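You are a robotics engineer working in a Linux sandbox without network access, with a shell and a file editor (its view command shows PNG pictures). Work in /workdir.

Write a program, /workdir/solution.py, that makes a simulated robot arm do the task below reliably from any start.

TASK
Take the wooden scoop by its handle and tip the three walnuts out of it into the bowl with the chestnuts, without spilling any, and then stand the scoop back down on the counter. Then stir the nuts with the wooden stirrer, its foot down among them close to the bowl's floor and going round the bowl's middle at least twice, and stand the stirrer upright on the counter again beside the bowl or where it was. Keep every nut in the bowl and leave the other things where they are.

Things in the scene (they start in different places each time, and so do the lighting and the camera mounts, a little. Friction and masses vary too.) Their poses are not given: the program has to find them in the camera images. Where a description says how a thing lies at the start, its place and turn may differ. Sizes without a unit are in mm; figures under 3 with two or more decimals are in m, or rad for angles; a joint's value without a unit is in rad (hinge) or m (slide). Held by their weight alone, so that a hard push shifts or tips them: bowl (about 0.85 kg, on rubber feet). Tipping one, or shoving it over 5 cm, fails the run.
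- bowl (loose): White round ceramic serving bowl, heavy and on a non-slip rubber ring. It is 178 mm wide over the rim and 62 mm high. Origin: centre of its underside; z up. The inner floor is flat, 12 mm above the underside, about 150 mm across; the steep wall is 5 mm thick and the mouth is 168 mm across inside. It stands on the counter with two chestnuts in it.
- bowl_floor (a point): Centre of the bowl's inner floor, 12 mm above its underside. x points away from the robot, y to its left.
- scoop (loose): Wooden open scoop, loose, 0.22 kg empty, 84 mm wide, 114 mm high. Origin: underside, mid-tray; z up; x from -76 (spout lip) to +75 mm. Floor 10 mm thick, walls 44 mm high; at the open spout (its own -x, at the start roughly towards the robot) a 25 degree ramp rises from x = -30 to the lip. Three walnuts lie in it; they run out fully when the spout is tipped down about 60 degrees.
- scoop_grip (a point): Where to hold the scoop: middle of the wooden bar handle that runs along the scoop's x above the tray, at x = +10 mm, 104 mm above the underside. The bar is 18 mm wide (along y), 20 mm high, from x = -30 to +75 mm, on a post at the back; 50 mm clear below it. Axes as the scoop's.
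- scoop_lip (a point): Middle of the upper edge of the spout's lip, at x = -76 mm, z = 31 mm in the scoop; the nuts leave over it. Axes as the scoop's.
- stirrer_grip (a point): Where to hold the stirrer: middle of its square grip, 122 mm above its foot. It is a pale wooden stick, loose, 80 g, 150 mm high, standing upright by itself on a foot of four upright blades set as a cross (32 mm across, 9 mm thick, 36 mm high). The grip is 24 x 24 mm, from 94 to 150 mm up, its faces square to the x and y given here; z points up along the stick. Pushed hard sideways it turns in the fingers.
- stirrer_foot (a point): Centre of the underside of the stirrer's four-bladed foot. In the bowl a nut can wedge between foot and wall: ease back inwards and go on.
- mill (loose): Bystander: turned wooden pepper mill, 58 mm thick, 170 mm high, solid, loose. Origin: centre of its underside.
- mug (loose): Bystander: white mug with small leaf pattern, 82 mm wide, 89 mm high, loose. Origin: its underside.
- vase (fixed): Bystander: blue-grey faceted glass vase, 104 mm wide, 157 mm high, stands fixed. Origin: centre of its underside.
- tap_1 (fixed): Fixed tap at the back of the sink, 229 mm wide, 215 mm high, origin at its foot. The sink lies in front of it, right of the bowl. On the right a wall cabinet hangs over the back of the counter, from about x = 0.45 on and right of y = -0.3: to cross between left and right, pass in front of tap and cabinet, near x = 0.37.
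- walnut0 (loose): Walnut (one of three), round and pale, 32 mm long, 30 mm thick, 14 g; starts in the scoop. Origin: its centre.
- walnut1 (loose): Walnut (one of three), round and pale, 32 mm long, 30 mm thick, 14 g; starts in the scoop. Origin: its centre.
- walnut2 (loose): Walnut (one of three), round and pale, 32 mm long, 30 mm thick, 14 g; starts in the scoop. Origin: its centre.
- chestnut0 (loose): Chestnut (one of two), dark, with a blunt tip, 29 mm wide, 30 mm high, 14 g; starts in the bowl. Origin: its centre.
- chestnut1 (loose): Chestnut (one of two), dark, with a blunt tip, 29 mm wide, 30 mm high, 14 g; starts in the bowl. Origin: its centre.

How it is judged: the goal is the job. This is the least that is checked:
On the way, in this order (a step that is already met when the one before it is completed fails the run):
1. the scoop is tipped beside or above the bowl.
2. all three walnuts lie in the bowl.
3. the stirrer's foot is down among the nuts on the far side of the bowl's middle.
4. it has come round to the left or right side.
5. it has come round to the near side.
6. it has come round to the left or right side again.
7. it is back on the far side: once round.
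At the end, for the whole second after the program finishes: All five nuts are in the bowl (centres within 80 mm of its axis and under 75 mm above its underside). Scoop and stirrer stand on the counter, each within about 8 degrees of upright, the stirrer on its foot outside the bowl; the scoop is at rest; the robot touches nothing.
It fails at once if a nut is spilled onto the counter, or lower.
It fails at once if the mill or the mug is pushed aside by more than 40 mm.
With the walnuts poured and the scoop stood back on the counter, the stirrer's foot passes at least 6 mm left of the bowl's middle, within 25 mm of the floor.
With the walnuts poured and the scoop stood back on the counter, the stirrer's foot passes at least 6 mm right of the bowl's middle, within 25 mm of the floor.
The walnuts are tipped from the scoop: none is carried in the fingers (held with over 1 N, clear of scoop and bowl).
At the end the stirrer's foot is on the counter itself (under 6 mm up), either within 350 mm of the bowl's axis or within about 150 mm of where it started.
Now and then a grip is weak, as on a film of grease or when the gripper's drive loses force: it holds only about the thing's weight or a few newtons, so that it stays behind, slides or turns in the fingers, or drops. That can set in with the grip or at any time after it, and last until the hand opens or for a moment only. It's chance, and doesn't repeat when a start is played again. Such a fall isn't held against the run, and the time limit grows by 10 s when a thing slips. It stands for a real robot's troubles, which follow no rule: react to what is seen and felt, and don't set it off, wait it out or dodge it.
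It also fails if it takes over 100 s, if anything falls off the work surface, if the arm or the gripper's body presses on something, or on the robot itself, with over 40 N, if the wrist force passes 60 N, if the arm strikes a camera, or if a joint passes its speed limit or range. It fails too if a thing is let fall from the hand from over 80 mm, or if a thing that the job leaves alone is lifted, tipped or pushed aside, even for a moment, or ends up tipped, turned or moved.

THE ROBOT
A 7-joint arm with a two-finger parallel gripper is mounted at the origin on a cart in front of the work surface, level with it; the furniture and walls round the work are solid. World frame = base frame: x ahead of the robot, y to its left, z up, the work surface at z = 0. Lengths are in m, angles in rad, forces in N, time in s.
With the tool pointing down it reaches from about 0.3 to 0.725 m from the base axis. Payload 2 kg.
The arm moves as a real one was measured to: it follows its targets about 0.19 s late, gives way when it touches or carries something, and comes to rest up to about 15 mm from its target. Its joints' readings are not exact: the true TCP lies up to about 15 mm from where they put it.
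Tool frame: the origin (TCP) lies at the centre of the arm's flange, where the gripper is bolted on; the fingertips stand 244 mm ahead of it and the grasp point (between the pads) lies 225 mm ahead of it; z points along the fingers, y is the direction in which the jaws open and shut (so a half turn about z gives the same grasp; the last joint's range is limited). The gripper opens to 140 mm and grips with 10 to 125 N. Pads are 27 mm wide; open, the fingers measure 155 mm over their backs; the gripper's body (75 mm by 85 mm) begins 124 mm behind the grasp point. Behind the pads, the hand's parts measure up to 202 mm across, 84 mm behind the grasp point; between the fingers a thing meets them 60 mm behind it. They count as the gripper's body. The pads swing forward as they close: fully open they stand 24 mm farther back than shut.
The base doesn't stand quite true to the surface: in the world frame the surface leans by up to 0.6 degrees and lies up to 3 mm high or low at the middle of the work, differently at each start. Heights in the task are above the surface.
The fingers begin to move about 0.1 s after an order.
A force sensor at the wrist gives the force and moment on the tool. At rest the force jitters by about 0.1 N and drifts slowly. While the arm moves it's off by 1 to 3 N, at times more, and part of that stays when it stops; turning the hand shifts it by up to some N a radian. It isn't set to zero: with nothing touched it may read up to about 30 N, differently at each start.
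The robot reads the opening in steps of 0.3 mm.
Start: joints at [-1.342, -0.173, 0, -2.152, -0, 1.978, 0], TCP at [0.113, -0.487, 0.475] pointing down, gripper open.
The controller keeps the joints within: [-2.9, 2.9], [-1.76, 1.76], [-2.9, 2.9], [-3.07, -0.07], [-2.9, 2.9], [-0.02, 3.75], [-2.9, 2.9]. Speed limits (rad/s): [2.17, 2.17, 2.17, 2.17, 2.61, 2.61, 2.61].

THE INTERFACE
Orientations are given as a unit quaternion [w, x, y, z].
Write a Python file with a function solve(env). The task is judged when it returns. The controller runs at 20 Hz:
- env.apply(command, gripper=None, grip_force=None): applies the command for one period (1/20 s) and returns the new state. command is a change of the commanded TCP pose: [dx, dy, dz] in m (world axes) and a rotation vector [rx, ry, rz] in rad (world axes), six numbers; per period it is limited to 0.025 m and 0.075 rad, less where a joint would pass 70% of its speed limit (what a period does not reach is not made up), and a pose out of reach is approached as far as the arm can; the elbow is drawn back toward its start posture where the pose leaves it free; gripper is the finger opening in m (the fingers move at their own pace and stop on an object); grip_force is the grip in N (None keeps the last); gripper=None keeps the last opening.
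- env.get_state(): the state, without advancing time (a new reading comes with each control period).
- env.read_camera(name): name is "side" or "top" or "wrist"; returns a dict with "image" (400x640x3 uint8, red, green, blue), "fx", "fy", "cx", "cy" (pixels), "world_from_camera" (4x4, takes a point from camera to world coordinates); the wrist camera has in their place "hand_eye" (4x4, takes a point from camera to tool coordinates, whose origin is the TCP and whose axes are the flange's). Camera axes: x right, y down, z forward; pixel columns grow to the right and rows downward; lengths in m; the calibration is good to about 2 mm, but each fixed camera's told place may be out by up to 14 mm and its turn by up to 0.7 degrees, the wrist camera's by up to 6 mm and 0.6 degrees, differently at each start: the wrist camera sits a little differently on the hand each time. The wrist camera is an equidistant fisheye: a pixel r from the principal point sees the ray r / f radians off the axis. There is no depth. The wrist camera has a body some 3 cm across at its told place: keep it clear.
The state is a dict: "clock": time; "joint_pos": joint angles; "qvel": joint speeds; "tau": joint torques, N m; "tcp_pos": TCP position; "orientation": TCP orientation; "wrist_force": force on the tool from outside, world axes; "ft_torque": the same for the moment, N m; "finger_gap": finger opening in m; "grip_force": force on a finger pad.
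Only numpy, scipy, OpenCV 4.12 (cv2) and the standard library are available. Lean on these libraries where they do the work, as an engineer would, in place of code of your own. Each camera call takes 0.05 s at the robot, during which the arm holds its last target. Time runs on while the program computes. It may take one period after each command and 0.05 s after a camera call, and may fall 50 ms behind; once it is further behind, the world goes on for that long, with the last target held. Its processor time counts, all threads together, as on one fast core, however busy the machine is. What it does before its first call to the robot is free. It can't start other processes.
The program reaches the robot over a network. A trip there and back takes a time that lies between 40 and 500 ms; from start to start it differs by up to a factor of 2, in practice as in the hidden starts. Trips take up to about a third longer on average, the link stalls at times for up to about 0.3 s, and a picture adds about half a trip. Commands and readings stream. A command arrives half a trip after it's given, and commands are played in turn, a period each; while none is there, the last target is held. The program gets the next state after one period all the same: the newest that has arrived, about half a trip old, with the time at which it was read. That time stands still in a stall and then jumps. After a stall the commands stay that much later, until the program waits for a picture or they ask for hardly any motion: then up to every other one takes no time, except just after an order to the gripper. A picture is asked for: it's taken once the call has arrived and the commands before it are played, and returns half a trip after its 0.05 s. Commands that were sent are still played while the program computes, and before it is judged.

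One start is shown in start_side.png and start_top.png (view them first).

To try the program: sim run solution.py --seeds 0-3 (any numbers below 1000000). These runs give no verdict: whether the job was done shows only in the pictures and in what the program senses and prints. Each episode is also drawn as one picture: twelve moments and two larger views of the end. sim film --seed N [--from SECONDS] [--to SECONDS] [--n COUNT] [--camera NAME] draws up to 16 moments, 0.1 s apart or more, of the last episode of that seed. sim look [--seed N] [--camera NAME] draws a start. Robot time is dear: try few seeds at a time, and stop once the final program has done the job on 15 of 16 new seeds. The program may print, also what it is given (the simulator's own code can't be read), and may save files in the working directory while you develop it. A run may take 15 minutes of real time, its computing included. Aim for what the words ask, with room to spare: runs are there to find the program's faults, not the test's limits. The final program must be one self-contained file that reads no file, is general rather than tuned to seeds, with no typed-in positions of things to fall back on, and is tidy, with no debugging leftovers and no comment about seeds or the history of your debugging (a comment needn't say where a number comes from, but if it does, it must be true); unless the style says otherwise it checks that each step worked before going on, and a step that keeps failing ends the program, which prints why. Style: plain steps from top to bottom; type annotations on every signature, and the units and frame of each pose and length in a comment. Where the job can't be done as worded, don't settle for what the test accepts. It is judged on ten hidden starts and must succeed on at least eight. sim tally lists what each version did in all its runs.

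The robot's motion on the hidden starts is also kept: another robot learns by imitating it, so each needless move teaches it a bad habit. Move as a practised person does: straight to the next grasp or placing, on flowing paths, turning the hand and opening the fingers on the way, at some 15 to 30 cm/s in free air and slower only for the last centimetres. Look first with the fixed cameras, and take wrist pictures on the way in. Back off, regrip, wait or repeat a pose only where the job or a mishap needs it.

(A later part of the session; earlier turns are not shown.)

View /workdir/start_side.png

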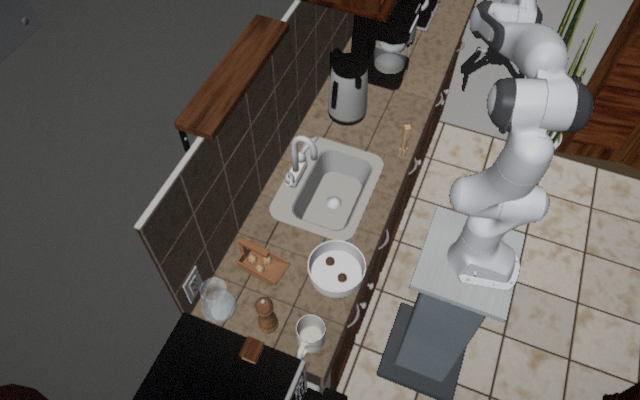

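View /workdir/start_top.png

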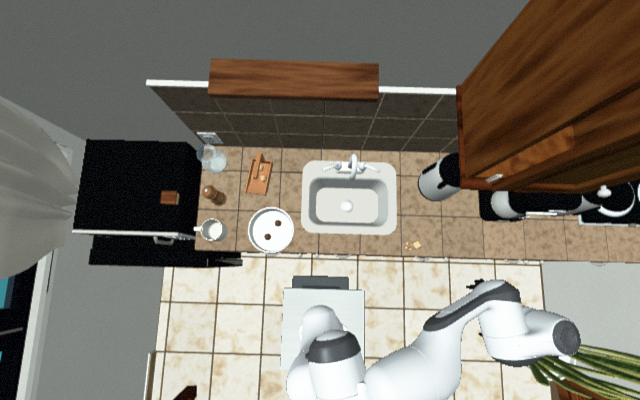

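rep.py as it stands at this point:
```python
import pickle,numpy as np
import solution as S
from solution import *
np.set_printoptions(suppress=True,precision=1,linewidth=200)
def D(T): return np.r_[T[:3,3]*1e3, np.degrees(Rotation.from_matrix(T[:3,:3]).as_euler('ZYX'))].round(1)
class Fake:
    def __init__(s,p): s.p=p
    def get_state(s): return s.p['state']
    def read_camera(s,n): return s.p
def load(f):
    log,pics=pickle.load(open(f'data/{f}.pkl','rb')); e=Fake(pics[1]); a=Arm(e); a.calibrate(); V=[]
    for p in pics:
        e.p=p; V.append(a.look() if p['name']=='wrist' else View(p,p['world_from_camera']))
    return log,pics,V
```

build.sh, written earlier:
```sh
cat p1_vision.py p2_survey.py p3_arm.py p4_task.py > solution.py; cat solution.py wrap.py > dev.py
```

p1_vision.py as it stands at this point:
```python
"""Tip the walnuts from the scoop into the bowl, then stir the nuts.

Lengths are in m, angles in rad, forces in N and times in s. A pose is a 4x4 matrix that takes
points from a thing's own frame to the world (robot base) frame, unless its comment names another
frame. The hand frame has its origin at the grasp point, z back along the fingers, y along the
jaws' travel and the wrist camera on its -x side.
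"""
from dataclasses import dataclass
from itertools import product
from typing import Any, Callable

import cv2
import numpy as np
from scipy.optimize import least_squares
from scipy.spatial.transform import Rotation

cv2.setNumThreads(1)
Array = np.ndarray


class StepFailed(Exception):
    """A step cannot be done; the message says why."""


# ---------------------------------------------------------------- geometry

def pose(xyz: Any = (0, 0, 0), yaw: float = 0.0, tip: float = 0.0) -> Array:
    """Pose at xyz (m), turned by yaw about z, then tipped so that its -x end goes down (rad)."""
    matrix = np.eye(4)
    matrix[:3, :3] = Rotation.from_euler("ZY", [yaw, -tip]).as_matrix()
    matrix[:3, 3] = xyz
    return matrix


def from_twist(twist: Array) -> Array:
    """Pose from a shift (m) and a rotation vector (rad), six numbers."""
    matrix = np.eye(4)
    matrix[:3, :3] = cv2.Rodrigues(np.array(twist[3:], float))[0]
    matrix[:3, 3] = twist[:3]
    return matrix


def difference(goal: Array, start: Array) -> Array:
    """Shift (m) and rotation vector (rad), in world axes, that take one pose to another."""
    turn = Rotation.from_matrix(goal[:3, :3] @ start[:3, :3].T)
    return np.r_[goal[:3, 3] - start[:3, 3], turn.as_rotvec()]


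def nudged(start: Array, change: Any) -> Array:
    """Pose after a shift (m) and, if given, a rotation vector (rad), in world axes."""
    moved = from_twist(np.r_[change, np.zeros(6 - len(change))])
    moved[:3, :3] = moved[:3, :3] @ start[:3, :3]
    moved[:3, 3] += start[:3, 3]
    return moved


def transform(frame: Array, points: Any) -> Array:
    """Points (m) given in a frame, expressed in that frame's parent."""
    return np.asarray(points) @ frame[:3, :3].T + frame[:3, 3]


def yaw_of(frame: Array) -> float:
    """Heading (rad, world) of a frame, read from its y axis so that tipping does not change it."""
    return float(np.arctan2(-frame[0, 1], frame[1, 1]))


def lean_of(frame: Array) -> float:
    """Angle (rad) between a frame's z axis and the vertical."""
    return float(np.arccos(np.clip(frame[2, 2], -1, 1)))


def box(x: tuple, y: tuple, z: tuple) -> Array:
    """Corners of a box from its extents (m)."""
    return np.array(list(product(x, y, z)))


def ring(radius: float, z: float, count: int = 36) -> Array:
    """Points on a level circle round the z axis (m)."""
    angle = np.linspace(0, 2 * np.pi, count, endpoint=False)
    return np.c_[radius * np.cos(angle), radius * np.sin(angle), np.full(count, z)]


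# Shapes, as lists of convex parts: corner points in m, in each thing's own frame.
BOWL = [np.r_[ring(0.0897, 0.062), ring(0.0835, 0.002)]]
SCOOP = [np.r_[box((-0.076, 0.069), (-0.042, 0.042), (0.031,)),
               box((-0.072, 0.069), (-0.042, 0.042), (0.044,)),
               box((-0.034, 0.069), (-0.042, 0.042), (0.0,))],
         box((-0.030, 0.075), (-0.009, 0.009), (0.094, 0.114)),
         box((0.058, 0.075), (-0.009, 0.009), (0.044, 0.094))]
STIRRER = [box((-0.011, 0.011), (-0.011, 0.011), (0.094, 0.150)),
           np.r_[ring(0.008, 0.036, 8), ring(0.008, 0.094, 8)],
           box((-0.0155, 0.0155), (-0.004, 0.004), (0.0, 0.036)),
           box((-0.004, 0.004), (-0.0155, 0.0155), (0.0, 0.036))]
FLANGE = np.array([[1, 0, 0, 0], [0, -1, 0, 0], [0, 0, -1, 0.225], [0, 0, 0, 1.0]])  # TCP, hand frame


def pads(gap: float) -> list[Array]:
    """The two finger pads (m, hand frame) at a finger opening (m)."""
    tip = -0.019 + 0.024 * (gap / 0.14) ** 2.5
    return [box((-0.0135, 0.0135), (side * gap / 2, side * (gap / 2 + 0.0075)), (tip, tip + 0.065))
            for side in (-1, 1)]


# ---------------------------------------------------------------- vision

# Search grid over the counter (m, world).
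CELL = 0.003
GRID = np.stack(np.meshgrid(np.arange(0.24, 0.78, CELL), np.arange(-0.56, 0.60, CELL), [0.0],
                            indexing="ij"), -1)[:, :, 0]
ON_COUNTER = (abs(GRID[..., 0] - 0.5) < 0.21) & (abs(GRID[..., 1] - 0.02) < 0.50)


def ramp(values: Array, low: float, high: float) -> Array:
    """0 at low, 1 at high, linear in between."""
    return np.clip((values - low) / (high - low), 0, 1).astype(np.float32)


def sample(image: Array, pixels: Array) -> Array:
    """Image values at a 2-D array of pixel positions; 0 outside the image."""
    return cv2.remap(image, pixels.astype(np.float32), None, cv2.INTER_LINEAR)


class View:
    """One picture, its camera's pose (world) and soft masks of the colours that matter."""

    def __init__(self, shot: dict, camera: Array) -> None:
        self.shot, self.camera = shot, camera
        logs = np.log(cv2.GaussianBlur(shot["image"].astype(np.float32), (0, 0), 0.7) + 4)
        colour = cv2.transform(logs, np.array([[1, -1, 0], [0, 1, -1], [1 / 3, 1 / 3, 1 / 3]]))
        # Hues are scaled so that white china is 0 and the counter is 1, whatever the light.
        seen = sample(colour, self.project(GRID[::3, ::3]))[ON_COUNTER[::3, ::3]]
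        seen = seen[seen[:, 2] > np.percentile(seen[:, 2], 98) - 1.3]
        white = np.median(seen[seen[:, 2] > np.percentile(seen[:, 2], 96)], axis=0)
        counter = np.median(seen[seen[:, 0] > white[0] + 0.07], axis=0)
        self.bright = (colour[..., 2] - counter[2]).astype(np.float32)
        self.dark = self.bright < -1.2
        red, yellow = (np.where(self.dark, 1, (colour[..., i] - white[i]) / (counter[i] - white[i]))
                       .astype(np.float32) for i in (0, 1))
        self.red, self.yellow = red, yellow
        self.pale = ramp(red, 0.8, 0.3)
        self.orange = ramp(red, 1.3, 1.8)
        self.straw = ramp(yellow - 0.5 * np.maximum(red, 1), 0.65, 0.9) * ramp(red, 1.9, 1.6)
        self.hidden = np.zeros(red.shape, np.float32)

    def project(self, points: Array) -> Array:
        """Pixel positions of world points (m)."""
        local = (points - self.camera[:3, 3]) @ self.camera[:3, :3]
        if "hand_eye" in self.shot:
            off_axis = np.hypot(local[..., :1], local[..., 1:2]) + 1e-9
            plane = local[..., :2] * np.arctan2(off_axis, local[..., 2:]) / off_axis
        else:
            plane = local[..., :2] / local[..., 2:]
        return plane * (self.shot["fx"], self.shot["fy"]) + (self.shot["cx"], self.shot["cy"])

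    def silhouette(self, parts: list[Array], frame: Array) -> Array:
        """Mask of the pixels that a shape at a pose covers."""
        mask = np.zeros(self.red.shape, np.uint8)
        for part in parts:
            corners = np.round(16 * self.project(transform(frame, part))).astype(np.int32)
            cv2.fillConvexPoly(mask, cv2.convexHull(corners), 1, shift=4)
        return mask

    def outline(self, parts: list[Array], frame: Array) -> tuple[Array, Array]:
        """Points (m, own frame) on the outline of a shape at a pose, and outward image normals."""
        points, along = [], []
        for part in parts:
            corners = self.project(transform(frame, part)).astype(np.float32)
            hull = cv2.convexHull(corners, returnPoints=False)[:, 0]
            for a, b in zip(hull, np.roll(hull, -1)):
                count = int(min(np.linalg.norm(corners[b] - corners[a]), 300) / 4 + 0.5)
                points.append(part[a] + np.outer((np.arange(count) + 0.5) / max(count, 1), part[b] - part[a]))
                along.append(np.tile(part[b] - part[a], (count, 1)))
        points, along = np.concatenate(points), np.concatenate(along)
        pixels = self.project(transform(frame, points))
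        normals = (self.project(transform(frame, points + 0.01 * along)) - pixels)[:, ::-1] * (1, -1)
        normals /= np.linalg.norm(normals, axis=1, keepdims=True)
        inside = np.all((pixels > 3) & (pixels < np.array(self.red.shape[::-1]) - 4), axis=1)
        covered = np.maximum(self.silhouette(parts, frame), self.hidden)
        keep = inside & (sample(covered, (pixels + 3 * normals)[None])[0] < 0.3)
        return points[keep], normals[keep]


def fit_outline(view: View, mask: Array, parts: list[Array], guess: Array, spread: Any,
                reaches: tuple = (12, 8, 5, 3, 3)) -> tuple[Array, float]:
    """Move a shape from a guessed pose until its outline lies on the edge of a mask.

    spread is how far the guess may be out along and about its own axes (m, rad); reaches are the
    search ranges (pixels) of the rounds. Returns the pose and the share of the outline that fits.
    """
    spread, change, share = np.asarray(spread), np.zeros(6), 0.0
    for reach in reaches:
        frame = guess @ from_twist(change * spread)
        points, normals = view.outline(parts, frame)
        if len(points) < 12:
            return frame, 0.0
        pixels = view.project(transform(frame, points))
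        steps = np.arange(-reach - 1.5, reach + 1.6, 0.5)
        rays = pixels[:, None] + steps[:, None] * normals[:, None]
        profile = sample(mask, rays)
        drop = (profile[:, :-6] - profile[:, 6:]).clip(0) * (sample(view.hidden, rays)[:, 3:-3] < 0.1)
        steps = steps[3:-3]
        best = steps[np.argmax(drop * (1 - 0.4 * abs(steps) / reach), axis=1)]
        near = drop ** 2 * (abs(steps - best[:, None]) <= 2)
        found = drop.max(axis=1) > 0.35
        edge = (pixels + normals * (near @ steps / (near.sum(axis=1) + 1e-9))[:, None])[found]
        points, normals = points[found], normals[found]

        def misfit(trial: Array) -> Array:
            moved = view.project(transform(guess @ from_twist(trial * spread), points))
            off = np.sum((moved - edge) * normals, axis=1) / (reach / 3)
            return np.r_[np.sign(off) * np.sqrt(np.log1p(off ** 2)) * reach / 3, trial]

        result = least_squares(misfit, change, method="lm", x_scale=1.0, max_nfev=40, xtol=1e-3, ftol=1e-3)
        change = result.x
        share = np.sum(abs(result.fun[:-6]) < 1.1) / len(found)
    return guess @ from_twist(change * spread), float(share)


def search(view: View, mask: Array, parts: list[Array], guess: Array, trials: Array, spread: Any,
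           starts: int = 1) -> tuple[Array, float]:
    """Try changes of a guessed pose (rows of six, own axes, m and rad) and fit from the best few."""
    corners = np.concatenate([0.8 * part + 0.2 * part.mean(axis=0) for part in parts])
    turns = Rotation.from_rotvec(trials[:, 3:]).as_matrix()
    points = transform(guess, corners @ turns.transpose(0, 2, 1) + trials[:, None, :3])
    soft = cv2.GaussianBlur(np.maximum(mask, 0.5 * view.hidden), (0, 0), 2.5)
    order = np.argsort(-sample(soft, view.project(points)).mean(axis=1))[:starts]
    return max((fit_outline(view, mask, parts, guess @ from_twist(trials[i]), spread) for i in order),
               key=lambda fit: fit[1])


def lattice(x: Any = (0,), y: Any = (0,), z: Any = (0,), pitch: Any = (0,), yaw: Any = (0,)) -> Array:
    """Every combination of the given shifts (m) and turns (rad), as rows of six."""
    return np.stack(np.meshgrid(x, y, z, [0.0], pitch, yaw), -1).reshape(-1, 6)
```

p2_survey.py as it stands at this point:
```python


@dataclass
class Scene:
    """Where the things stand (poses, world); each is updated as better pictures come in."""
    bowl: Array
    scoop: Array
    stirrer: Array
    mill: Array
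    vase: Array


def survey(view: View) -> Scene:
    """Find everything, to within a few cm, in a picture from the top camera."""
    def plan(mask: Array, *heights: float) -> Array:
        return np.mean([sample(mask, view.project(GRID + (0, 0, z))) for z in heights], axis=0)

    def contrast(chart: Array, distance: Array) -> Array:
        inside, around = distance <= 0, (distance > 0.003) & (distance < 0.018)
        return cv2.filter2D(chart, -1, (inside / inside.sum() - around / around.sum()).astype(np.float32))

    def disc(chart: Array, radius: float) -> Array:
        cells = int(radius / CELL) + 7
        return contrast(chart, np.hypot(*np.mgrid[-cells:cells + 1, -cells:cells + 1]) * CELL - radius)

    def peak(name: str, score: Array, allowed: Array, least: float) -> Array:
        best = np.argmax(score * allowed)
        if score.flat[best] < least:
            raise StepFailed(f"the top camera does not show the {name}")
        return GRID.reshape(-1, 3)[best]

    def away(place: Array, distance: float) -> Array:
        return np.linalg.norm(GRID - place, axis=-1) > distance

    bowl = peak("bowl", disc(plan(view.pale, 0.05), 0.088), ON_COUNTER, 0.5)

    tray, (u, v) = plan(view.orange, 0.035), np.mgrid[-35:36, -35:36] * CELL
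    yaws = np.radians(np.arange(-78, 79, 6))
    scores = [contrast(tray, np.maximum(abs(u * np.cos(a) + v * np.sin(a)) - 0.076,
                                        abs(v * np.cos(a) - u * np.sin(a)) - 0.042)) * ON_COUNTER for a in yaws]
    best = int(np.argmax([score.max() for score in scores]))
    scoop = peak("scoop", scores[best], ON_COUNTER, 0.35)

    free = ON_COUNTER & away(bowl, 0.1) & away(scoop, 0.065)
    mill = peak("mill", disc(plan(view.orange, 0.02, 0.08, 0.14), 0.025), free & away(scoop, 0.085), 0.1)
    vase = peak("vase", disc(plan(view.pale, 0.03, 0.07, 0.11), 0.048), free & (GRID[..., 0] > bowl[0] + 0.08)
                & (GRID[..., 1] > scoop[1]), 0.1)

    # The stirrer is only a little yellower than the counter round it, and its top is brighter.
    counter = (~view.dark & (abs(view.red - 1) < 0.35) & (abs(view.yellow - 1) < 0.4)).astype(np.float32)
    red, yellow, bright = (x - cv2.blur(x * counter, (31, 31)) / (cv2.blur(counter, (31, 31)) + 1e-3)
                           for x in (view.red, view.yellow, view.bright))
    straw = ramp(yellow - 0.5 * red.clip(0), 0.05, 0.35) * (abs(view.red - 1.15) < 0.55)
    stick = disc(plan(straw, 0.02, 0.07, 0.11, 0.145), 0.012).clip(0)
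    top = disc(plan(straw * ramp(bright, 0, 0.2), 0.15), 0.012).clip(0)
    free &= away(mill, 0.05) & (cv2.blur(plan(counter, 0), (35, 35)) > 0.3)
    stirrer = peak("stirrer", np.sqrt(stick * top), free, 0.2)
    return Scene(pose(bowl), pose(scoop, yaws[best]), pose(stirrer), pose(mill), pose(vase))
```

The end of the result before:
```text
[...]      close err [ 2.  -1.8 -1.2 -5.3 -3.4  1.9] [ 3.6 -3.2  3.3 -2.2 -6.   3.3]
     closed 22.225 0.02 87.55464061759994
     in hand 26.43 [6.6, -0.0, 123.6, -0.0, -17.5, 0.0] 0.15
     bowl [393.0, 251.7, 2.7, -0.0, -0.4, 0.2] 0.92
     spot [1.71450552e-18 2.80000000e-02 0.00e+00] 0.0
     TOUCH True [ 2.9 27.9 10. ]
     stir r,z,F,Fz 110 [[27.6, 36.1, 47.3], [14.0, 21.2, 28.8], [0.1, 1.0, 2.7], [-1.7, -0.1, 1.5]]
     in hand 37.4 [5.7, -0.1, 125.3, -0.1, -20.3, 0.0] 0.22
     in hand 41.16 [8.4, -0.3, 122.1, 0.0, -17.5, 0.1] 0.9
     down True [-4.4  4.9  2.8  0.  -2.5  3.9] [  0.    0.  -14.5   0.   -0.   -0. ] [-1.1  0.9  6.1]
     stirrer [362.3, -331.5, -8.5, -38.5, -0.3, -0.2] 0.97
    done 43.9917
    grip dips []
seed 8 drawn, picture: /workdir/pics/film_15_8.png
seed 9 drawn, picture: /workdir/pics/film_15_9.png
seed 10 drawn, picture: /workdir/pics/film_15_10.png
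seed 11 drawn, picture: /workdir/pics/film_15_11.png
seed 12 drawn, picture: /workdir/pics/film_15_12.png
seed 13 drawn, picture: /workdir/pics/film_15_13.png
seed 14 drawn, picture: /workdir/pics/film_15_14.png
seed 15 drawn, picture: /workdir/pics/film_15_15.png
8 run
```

```bash
cd /workdir; python3 - <<'E'
from rep import *
r1=[];r2=[];r3=[];r4=[]
for f,i in (('r02933',7),('r02933',8),('r02933',11),('r72681',8),('r35392',8),('r90243',8),('r31771',8),('r31771',7)):
    log,pics,V=load(f); v=V[i]; c=lambda a:cv2.resize(a[120:320,260:380],None,fx=2,fy=2,interpolation=cv2.INTER_NEAREST); u=lambda a:(np.clip(a,0,1)*255).astype('u1')
    r1.append(c(pics[i]['image'])); r2.append(c(u(np.dstack([v.orange,v.straw,v.hidden])))); r3.append(c(u(np.dstack([v.red/3]*3)))); r4.append(c(u(np.dstack([v.yellow/3]*3))))
    print(f,np.median(v.red[205:220,315:325]).round(2),np.median(v.yellow[205:220,315:325]).round(2))
cv2.imwrite('v.png',np.vstack([np.hstack(r) for r in (r1,r2,r3,r4)])[...,::-1])
E
```

View /workdir/v.png

```text
r02933 1.88 2.12
r02933 1.85 2.26
r02933 0.45 0.59
r72681 1.33 1.25
r35392 1.19 1.49
r90243 1.0 1.2
r31771 0.9 0.85
r31771 1.29 1.69
```

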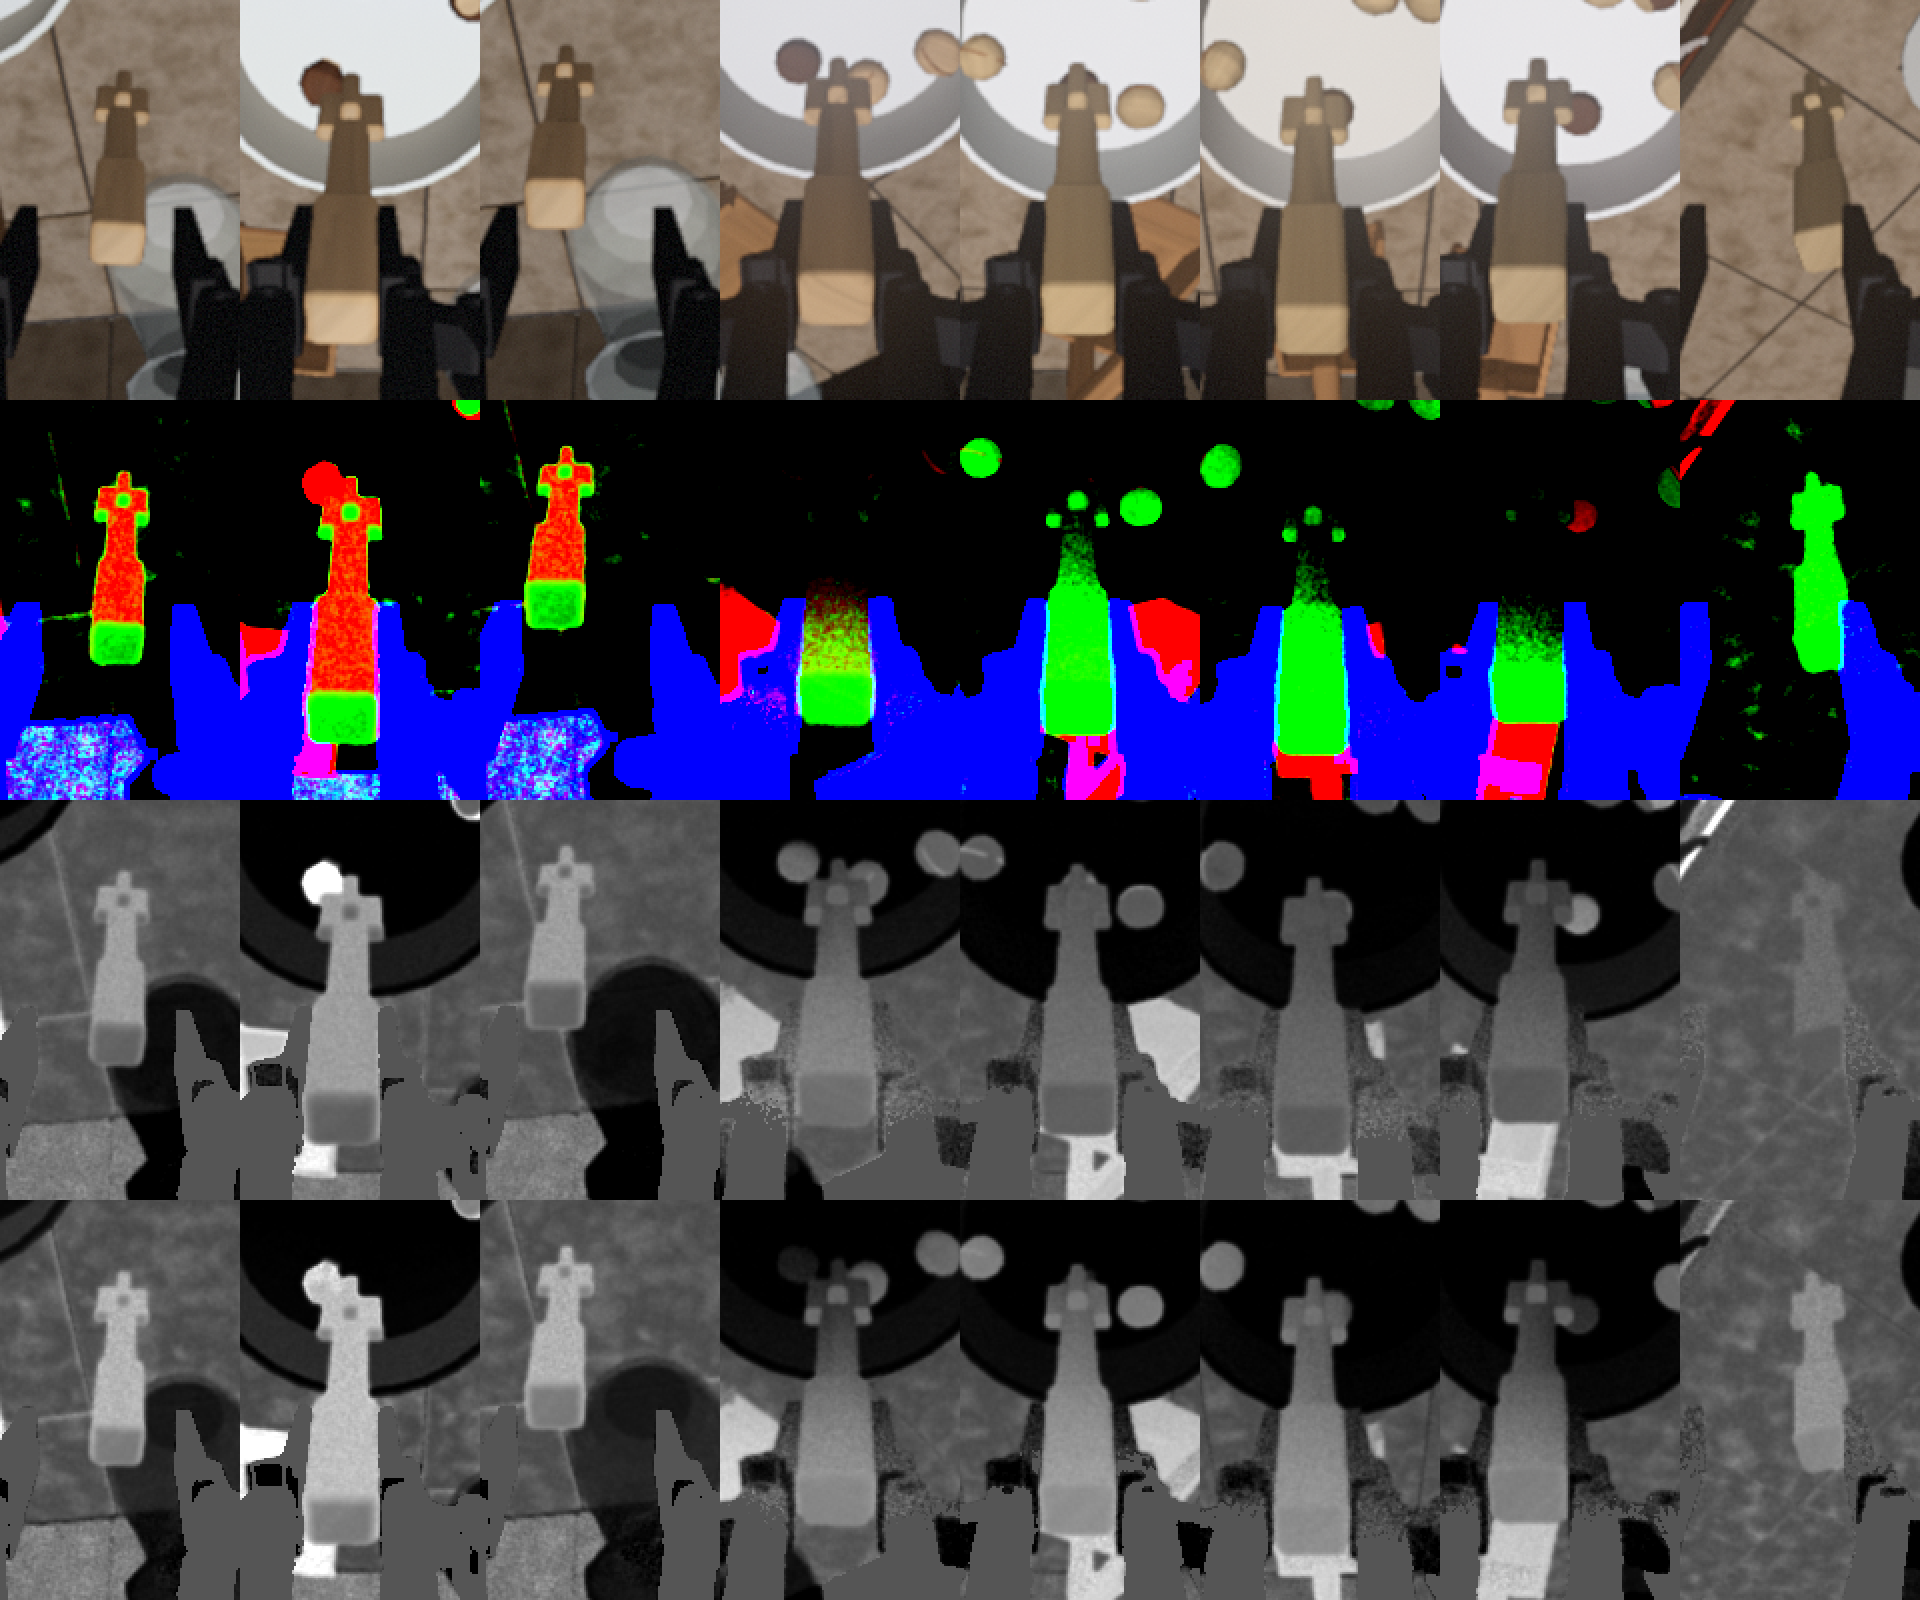

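```bash
cd /workdir; python3 - <<'E'
s=open('p1_vision.py').read()
a=s.index("        red, yellow = (np.where"); b=s.index("    def project")
s=s[:a]+'''        self.red, self.yellow = (
            np.where(self.dark, 1, (colour[..., i] - white[i]) / (counter[i] - white[i])).astype(np.float32)
            for i in (0, 1))
        # Each thing is higher than its surroundings in the map of its name.
        self.maps = {"bowl": 1 - self.red.clip(0, 1), "scoop": 0.8 * self.red.clip(0.5, 2.4),
                     "stirrer": 1.4 * self.yellow.clip(0.2, 1.9)}
        self.hidden = np.zeros(self.red.shape, np.float32)

'''+s[b:]
s=s.replace('''    def __init__(self, shot: dict, camera: Array) -> None:
        self.shot, self.camera = shot, camera
''','''    def __init__(self, shot: dict, camera: Array) -> None:
        self.shot, self.camera = shot, camera
''').replace("and soft masks of the colours that matter","and maps of the colours that matter")
a=s.index("def fit_outline")
s=s[:a]+'''def fit_outline(view: View, chart: Array, parts: list[Array], guess: Array, spread: Any) -> tuple[Array, float]:
    """Move a shape from a guessed pose until its outline lies where a colour map falls off.

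    spread is how far the guess may be out along and about its own axes (m, rad). Returns the pose
    (world) and the share of the outline that fits.
    """
    change, share = np.zeros(7), 0.0  # in units of spread; the seventh lets the outline swell

    def placed(trial: Array) -> Array:
        return guess @ from_twist(trial[:6] * spread)

    for reach in (10, 7, 4, 3):  # pixels
        points, normals = view.outline(parts, placed(change))
        if len(points) < 20:
            return guess, 0.0
        pixels = view.project(transform(placed(change), points))
        steps = np.arange(-reach - 1.5, reach + 1.6, 0.5)
        rays = pixels[:, None] + steps[:, None] * normals[:, None]
        profile, steps = sample(chart, rays), steps[3:-3]
        drop = (profile[:, :-6] - profile[:, 6:]).clip(0) * (sample(view.hidden, rays)[:, 3:-3] < 0.1)
        best = steps[np.argmax(np.sqrt(drop) * (1 - 0.4 * abs(steps) / reach), axis=1)]
        weight = drop ** 2 * (abs(steps - best[:, None]) <= 2)
        found = drop.max(axis=1) > 0.3
        edges = (pixels + normals * (weight @ steps / (weight.sum(axis=1) + 1e-9))[:, None])[found]
        points, normals = points[found], normals[found]

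        def misfit(trial: Array) -> Array:
            off = np.sum((view.project(transform(placed(trial), points)) - edges) * normals, axis=1)
            off = (off + 0.5 * trial[6]) * 3 / reach
            return np.r_[np.sign(off) * np.sqrt(np.log1p(off ** 2)) * reach / 4, trial]

        result = least_squares(misfit, change, method="lm", x_scale=1.0, max_nfev=45, xtol=1e-3, ftol=1e-3)
        change = result.x
        share = np.sum(abs(result.fun[:-7]) < 0.8) / max(len(found), 40)
    return placed(change), float(share)


def search(view: View, name: str, parts: list[Array], guesses: list[Array], reach: float,
           spread: Any, starts: int = 3) -> tuple[Array, float]:
    """Slide each guessed pose (world) level by up to reach (m), then fit from the best few."""
    soft = cv2.GaussianBlur(view.maps[name], (0, 0), 2.0)
    steps = np.linspace(-reach, reach, 2 * int(reach / 0.008) + 3)
    shifts = np.array(list(product(steps, steps, [0.0])))
    ranked = []
    for guess in guesses:
        points, normals = (x[::2] for x in view.outline(parts, guess))
        if len(points) >= 10:
            pixels = view.project(transform(guess, points) + shifts[:, None])
            inner, outer = (sample(soft, pixels + side * normals) for side in (-4, 4))
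            score = np.mean((inner - outer).clip(-0.5, 0.5) * (outer > 0), axis=1)
            ranked.append((score.max(), nudged(guess, shifts[score.argmax()])))
    ranked.sort(key=lambda entry: -entry[0])
    fits = [fit_outline(view, view.maps[name], parts, start, spread) for _, start in ranked[:starts]]
    return max(fits, key=lambda fit: fit[1], default=(guesses[0], 0.0))
'''
s=s.replace("1 - self.red.clip(0, 1)","1.1 - self.red.clip(0, 1)")
open('p1_vision.py','w').write(s)
s=open('p2_survey.py').read()
s=s.replace("view.pale","pale").replace("view.orange","orange").replace('    bowl = peak(','    pale, orange = ramp(view.red, 0.8, 0.3), ramp(view.red, 1.3, 1.8)\n    bowl = peak(')
open('p2_survey.py','w').write(s)
E
sh build.sh; cat > t4.py <<'E'
from rep import *
import time
for f in 'r72830 r39105 r02933 r72681 r47058 r09202 r57502 r35392 r90243 r31771'.split():
    log,pics,V=load(f); sc=survey(V[0]); Q=np.array([s['joint_pos'] for _,_,s in log])
    print(f,'qmin',Q.min(0).round(2).tolist(),'qmax',Q.max(0).round(2).tolist())
    o=lambda r:f"{D(r[0])[[0,1,2,3,4]]} {r[1]:.2f}"
    t=time.process_time()
    print(' scoop',[o(search(V[i],'scoop',SCOOP,[sc.scoop],.04,(.03,.03,.008,.005,.005,.2))) for i in (2,6)])
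    print(' bowl',[o(search(V[i],'bowl',BOWL,[sc.bowl],.04,(.03,.03,.006,.005,.005,.001))) for i in (2,3,8)])
    print(' stir',[o(search(V[i],'stirrer',STIRRER,[sc.stirrer@pose(yaw=a) for a in (-.52,0,.52)],.04,(.03,.03,.003,.005,.005,.5))) for i in (1 if sc.stirrer[1,3]<0 else 2,7,11)])
    for nm,parts,g,I in (('scoop',SCOOP,SCOOP_GRASP,(3,4,5)),('stirrer',STIRRER,STIRRER_GRASP,(8,9,10))):
        R=[]
        for i in I:
            v=V[i]; pv=pose(g[:3,3]); T,q=fit_outline(v,v.maps[nm],[p-g[:3,3] for p in parts],v.hand@inv(g)@pv,(.004,.002,.006,.015,.2,.015)); R.append(o((pv@inv(T)@v.hand,q)))
        print(' hand',R)
print(time.process_time()-t)
E
python3 t4.py | tr -s ' '
```

```text
r72830 qmin [-1.34, -0.62, -0.26, -2.79, -1.16, 1.54, -0.0] qmax [0.92, 0.51, 0.77, -1.62, 0.23, 2.62, 2.65]
 scoop ['[610.5 249.6 6.3 -18.8 -0.1] 0.95', '[621.2 267.9 3.1 -17.2 -0. ] 0.93']
 bowl ['[384.7 247.6 1.8 0. -0. ] 1.00', '[390.5 255.9 2.7 -0. -0. ] 0.64', '[396.6 266.1 6.3 0. -0.2] 0.94']
 stir ['[532.8 465.3 1.9 -8.1 -0.3] 0.88', '[546.5 469.3 -1.8 -14.9 -0.1] 0.97', '[544. 472.9 -2.7 -10.7 -0.3] 0.81']
 hand ['[ 12.6 -0.6 102.9 -0.1 -11.2] 0.95', '[ 14.6 -0.5 101.5 0.1 -9.9] 0.99', '[ 14.1 -0.1 101. 0.1 -11. ] 1.00']
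 hand ['[ 2.8 -0.1 122.6 0.1 -20.6] 0.65', '[ 2.4 -0.2 123.4 0.1 -16.2] 0.72', '[ 2.6 -0. 123.3 0.1 -16.5] 0.95']
r39105 qmin [-1.34, -0.89, -1.09, -2.89, -1.16, 1.56, -1.47] qmax [0.92, 0.31, 0.7, -1.94, 0.51, 2.67, 2.6]
 scoop ['[609.5 181.7 7.4 4.4 -0.1] 0.99', '[620.1 197.2 5.8 5.3 -0.1] 0.96']
 bowl ['[402.6 251. 3.8 -0. -0.1] 1.00', '[409.6 258.6 0.9 -0. -0. ] 0.74', '[411. 254.1 6.4 -0. -0.2] 0.95']
 stir ['[ 413.9 -354. -1.4 19.6 -0. ] 0.98', '[ 424.8 -339. -1.8 11.2 -0.1] 0.94', '[ 416.8 -351.2 -2.3 20.8 -0.2] 0.92']
 hand ['[ 13.5 -0.7 105.3 0. -9.8] 0.90', '[ 14.3 -0.5 103.8 -0. -9.8] 0.97', '[ 13.9 -0.7 103.9 -0. -10.6] 0.96']
 hand ['[ -0.1 -0.3 126.1 0.1 -18.9] 0.87', '[ -0.4 -0.4 126.4 0.1 -19.2] 0.82', '[ 1.8 -0.6 125.3 0.1 -18.8] 0.91']
r02933 qmin [-1.34, -0.62, -0.25, -2.65, -1.18, 1.58, -0.0] qmax [1.08, 0.37, 0.7, -1.82, 0.23, 2.59, 2.57]
 scoop ['[602.6 229.7 3.8 -9.4 -0.1] 0.98', '[617. 250.8 0.6 -6.8 -0. ] 0.95']
 bowl ['[390.2 306. 1. 0. 0. ] 1.00', '[394.8 313.9 -1. 0. -0. ] 0.69', '[399.2 321.6 3. -0. -0.2] 0.96']
 stir ['[534.5 384.4 0.1 -12.9 -0.4] 0.94', '[544.6 391. -2.2 -18.5 -0.1] 0.91', '[535.6 387.6 -4.1 -4.8 -0.2] 0.75']
 hand ['[ 11.4 -0.5 107. 0.3 -10.5] 0.92', '[ 13.8 -0.6 104.5 0.2 -9.2] 0.97', '[ 11.7 -0.6 105.3 0.1 -11.8] 0.93']
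 hand ['[ -1.7 -0.8 119.9 0.1 -18.9] 0.76', '[ -2. -0.6 120.2 0.1 -18.6] 0.67', '[ -0.8 -0.4 119.7 0.1 -18.9] 0.92']
r72681 qmin [-1.34, -0.64, -0.27, -2.91, -1.14, 1.53, -0.69] qmax [0.92, 0.39, 0.69, -1.8, 0.25, 2.76, 2.66]
 scoop ['[584.4 312.1 -0.2 3.5 -0. ] 0.97', '[594.4 332.9 -1.9 6.3 0. ] 0.91']
 bowl ['[384. 223.3 0. -0. -0. ] 1.00', '[393.5 231.3 -0.8 0. -0. ] 0.65', '[395. 234.6 0.6 -0. -0. ] 0.96']
 stir ['[481.4 449. 0.8 -36.6 -0.3] 0.96', '[488.8 455.2 0.1 46.1 -0. ] 0.83', '[489. 457.1 -0.3 -25.4 -0.2] 0.81']
 hand ['[ 11.5 -0.8 106.1 -0. -11.8] 0.93', '[ 13.1 -0.6 105.1 0.2 -10.6] 0.99', '[ 12.1 -0.3 105.3 0.1 -12.4] 0.98']
 hand ['[ 0.7 -0.2 125.5 0.2 -21.3] 0.68', '[ 0.2 -0.3 123.2 0.1 -21.6] 0.71', '[ 1.2 -0.1 121.1 0.2 -22.2] 0.92']
r47058 qmin [-1.34, -0.9, -0.9, -2.9, -1.19, 1.58, -0.83] qmax [1.05, 0.32, 0.75, -2.03, 0.31, 2.75, 2.55]
 scoop ['[592. 177.4 6.1 17.4 -0. ] 0.93', '[601.6 193.5 4.2 19. -0. ] 0.96']
 bowl ['[424.6 286.5 4.5 -0. -0.1] 0.90', '[430.8 297. 1.6 0. -0. ] 0.76', '[430.1 289.9 5.9 0. -0.1] 0.95']
 stir ['[ 367.9 -359.6 -0.3 -13.7 -0.1] 1.00', '[ 382.1 -343.4 -0.7 -8.2 -0. ] 0.98', '[ 379.7 -352.8 0.2 -5.5 0. ] 0.97']
 hand ['[ 10.9 -0.3 105.8 0.2 -10.9] 0.93', '[ 12.1 -0.4 105.3 0.4 -10.3] 0.97', '[ 11.8 -0.2 104. 0.2 -11.5] 0.95']
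 hand ['[ -1.1 0. 123.3 -0.1 -20.1] 0.87', '[ -0.5 0. 122.6 0.1 -20. ] 0.74', '[ 0.2 -0.1 122.7 0. -20.1] 0.92']
r09202 qmin [-1.34, -0.82, -0.71, -2.91, -1.14, 1.56, -0.16] qmax [0.84, 0.41, 0.88, -1.79, 0.26, 2.85, 2.66]
 scoop ['[583.4 301.5 -0.1 -22.2 -0.1] 0.97', '[591.9 321.9 -2.6 -21.1 -0.1] 0.95']
 bowl ['[399.5 205.5 -4.9 0. -0.2] 0.75', '[404.4 213.9 -4.4 -0. 0. ] 0.69', '[405.9 210.3 0.2 0. -0.2] 0.94']
 stir ['[ 330.3 -374.8 -1. -28.9 -0.3] 0.96', '[ 345.6 -358.1 -3.5 -36.7 -0.2] 0.93', '[ 342.1 -376.1 -2.6 -29.4 -0.1] 0.86']
 hand ['[ 11.1 -0.9 105.3 -0.1 -10.5] 0.94', '[ 12.2 -0.6 103.7 -0.2 -9.8] 0.99', '[ 11.5 -0.7 104. -0. -10.7] 1.00']
 hand ['[ 0.7 0.1 120.1 0.1 -19.4] 0.75', '[ 0.2 -0.2 121. -0.1 -19.4] 0.81', '[ 0.1 -0.3 121.7 0. -19.5] 0.92']
r57502 qmin [-1.34, -0.97, -0.93, -2.95, -1.18, 1.57, -0.81] qmax [1.04, 0.3, 0.82, -1.91, 0.32, 2.76, 2.6]
 scoop ['[582.6 217.1 3.7 -25.8 -0.1] 0.95', '[592.1 237.5 1.1 -23.6 -0.1] 0.96']
 bowl ['[376.2 300.4 -0.7 -0. -0. ] 1.00', '[378.9 308.9 -2.4 0. -0. ] 0.59', '[382.8 303.4 3.2 -0. -0.2] 0.85']
 stir ['[ 334.9 -333.4 -1.4 -11.7 -0.2] 0.98', '[ 348.9 -317.8 -2. -14.4 -0.3] 0.96', '[ 345.6 -329.8 -2.7 -18.1 -0.3] 0.78']
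 hand ['[ 13.8 -0.7 106.9 0.3 -10.7] 0.97', '[ 16. -0.9 105.4 0.3 -9.8] 0.99', '[ 14.6 -0.4 106. 0.3 -11.4] 0.99']
 hand ['[ 0.3 0.3 119.7 -0.2 -19.6] 0.72', '[ -0.8 0.3 120.9 -0.2 -19.3] 0.78', '[ 0.2 0.2 120.3 -0. -19.7] 0.96']
r35392 qmin [-1.34, -0.95, -0.98, -2.92, -1.18, 1.59, -1.07] qmax [1.06, 0.43, 0.87, -1.77, 0.34, 2.65, 2.58]
 scoop ['[581.1 301.7 3.4 -30. -0. ] 0.95', '[586.9 324.1 2.3 -28.9 -0. ] 0.93']
 bowl ['[399. 287.7 0.3 0. -0.1] 0.91', '[401.7 296.8 0.8 0. -0. ] 0.71', '[403.8 294.3 4.6 -0. -0.1] 0.94']
 stir ['[ 335.2 -360. 0. -1. -0. ] 0.98', '[ 344.8 -344. -0.2 3.1 -0. ] 0.96', '[ 344.3 -357.4 -0.3 -2.4 -0.1] 0.94']
 hand ['[ 10.4 -0.6 102.4 0.3 -10.5] 1.00', '[ 12. -0.6 101.5 0.3 -9.6] 0.97', '[ 11.2 -0.4 100.6 0.2 -11.2] 1.00']
 hand ['[ -1.8 0.2 122.5 -0.1 -20.7] 0.85', '[ -1.5 0.2 123. -0.1 -19.8] 0.83', '[ 0.3 -0.2 122.1 -0.1 -19.8] 0.90']
r90243 qmin [-1.34, -0.86, -1.64, -2.86, -1.17, 1.6, -1.36] qmax [1.02, 0.38, 0.7, -1.8, 0.24, 2.79, 2.56]
 scoop ['[600.6 259.8 4.5 -1. -0.1] 0.90', '[612.6 279.4 0.9 1.7 -0.1] 0.95']
 bowl ['[404.4 277.6 -1.6 -0. -0. ] 1.00', '[411.6 286.5 -2.8 0. -0. ] 0.75', '[413.9 283.1 1.8 -0. -0.2] 0.94']
 stir ['[ 419.2 -407.6 -0.8 34.3 0.1] 0.96', '[ 426.7 -391.8 0.3 32.9 0.1] 1.00', '[ 422.6 -408. -2.1 33.8 0.1] 0.92']
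 hand ['[ 13.8 -0.7 105. 0.3 -10.1] 0.95', '[ 14.4 -0.6 104.7 0.4 -9.8] 0.99', '[ 13.8 -0.7 103.8 0.2 -11.5] 1.00']
 hand ['[ -3.4 -0. 117.2 0.1 -21.3] 0.67', '[ -3.5 -0.4 117.4 -0. -20.1] 0.76', '[ -1.6 -0.3 117.5 0.2 -19.6] 0.91']
r31771 qmin [-1.34, -0.86, -0.6, -2.92, -1.15, 1.52, -0.0] qmax [0.9, 0.3, 0.71, -1.93, 0.23, 2.84, 2.65]
 scoop ['[595.9 182. 3.2 -10.5 -0.1] 0.87', '[610.8 200.8 0.9 -8.4 -0.1] 0.96']
 bowl ['[383.8 244.9 -1.8 0. -0. ] 1.00', '[382.9 252.4 -2.9 0. -0. ] 0.64', '[392.1 248.8 2.4 -0. -0.2] 0.93']
 stir ['[ 341.8 -334.2 -2. 48.6 0. ] 0.98', '[ 363.6 -315. -3.3 -36.1 -0.2] 0.90', '[ 360.6 -328.8 -4. -31.7 -0.3] 0.91']
 hand ['[ 12. -1. 107.7 0.2 -10.9] 0.96', '[ 14.7 -0.6 105.6 0.2 -9.6] 0.96', '[ 12.8 -0.7 106.5 0.2 -11.9] 0.97']
 hand ['[ 3.9 0.3 122.8 0.1 -18.6] 0.74', '[ 2.7 0.1 125.2 0. -18.6] 0.74', '[ 3.4 0. 125.5 -0. -18.8] 0.91']
0.40775071800000084
```

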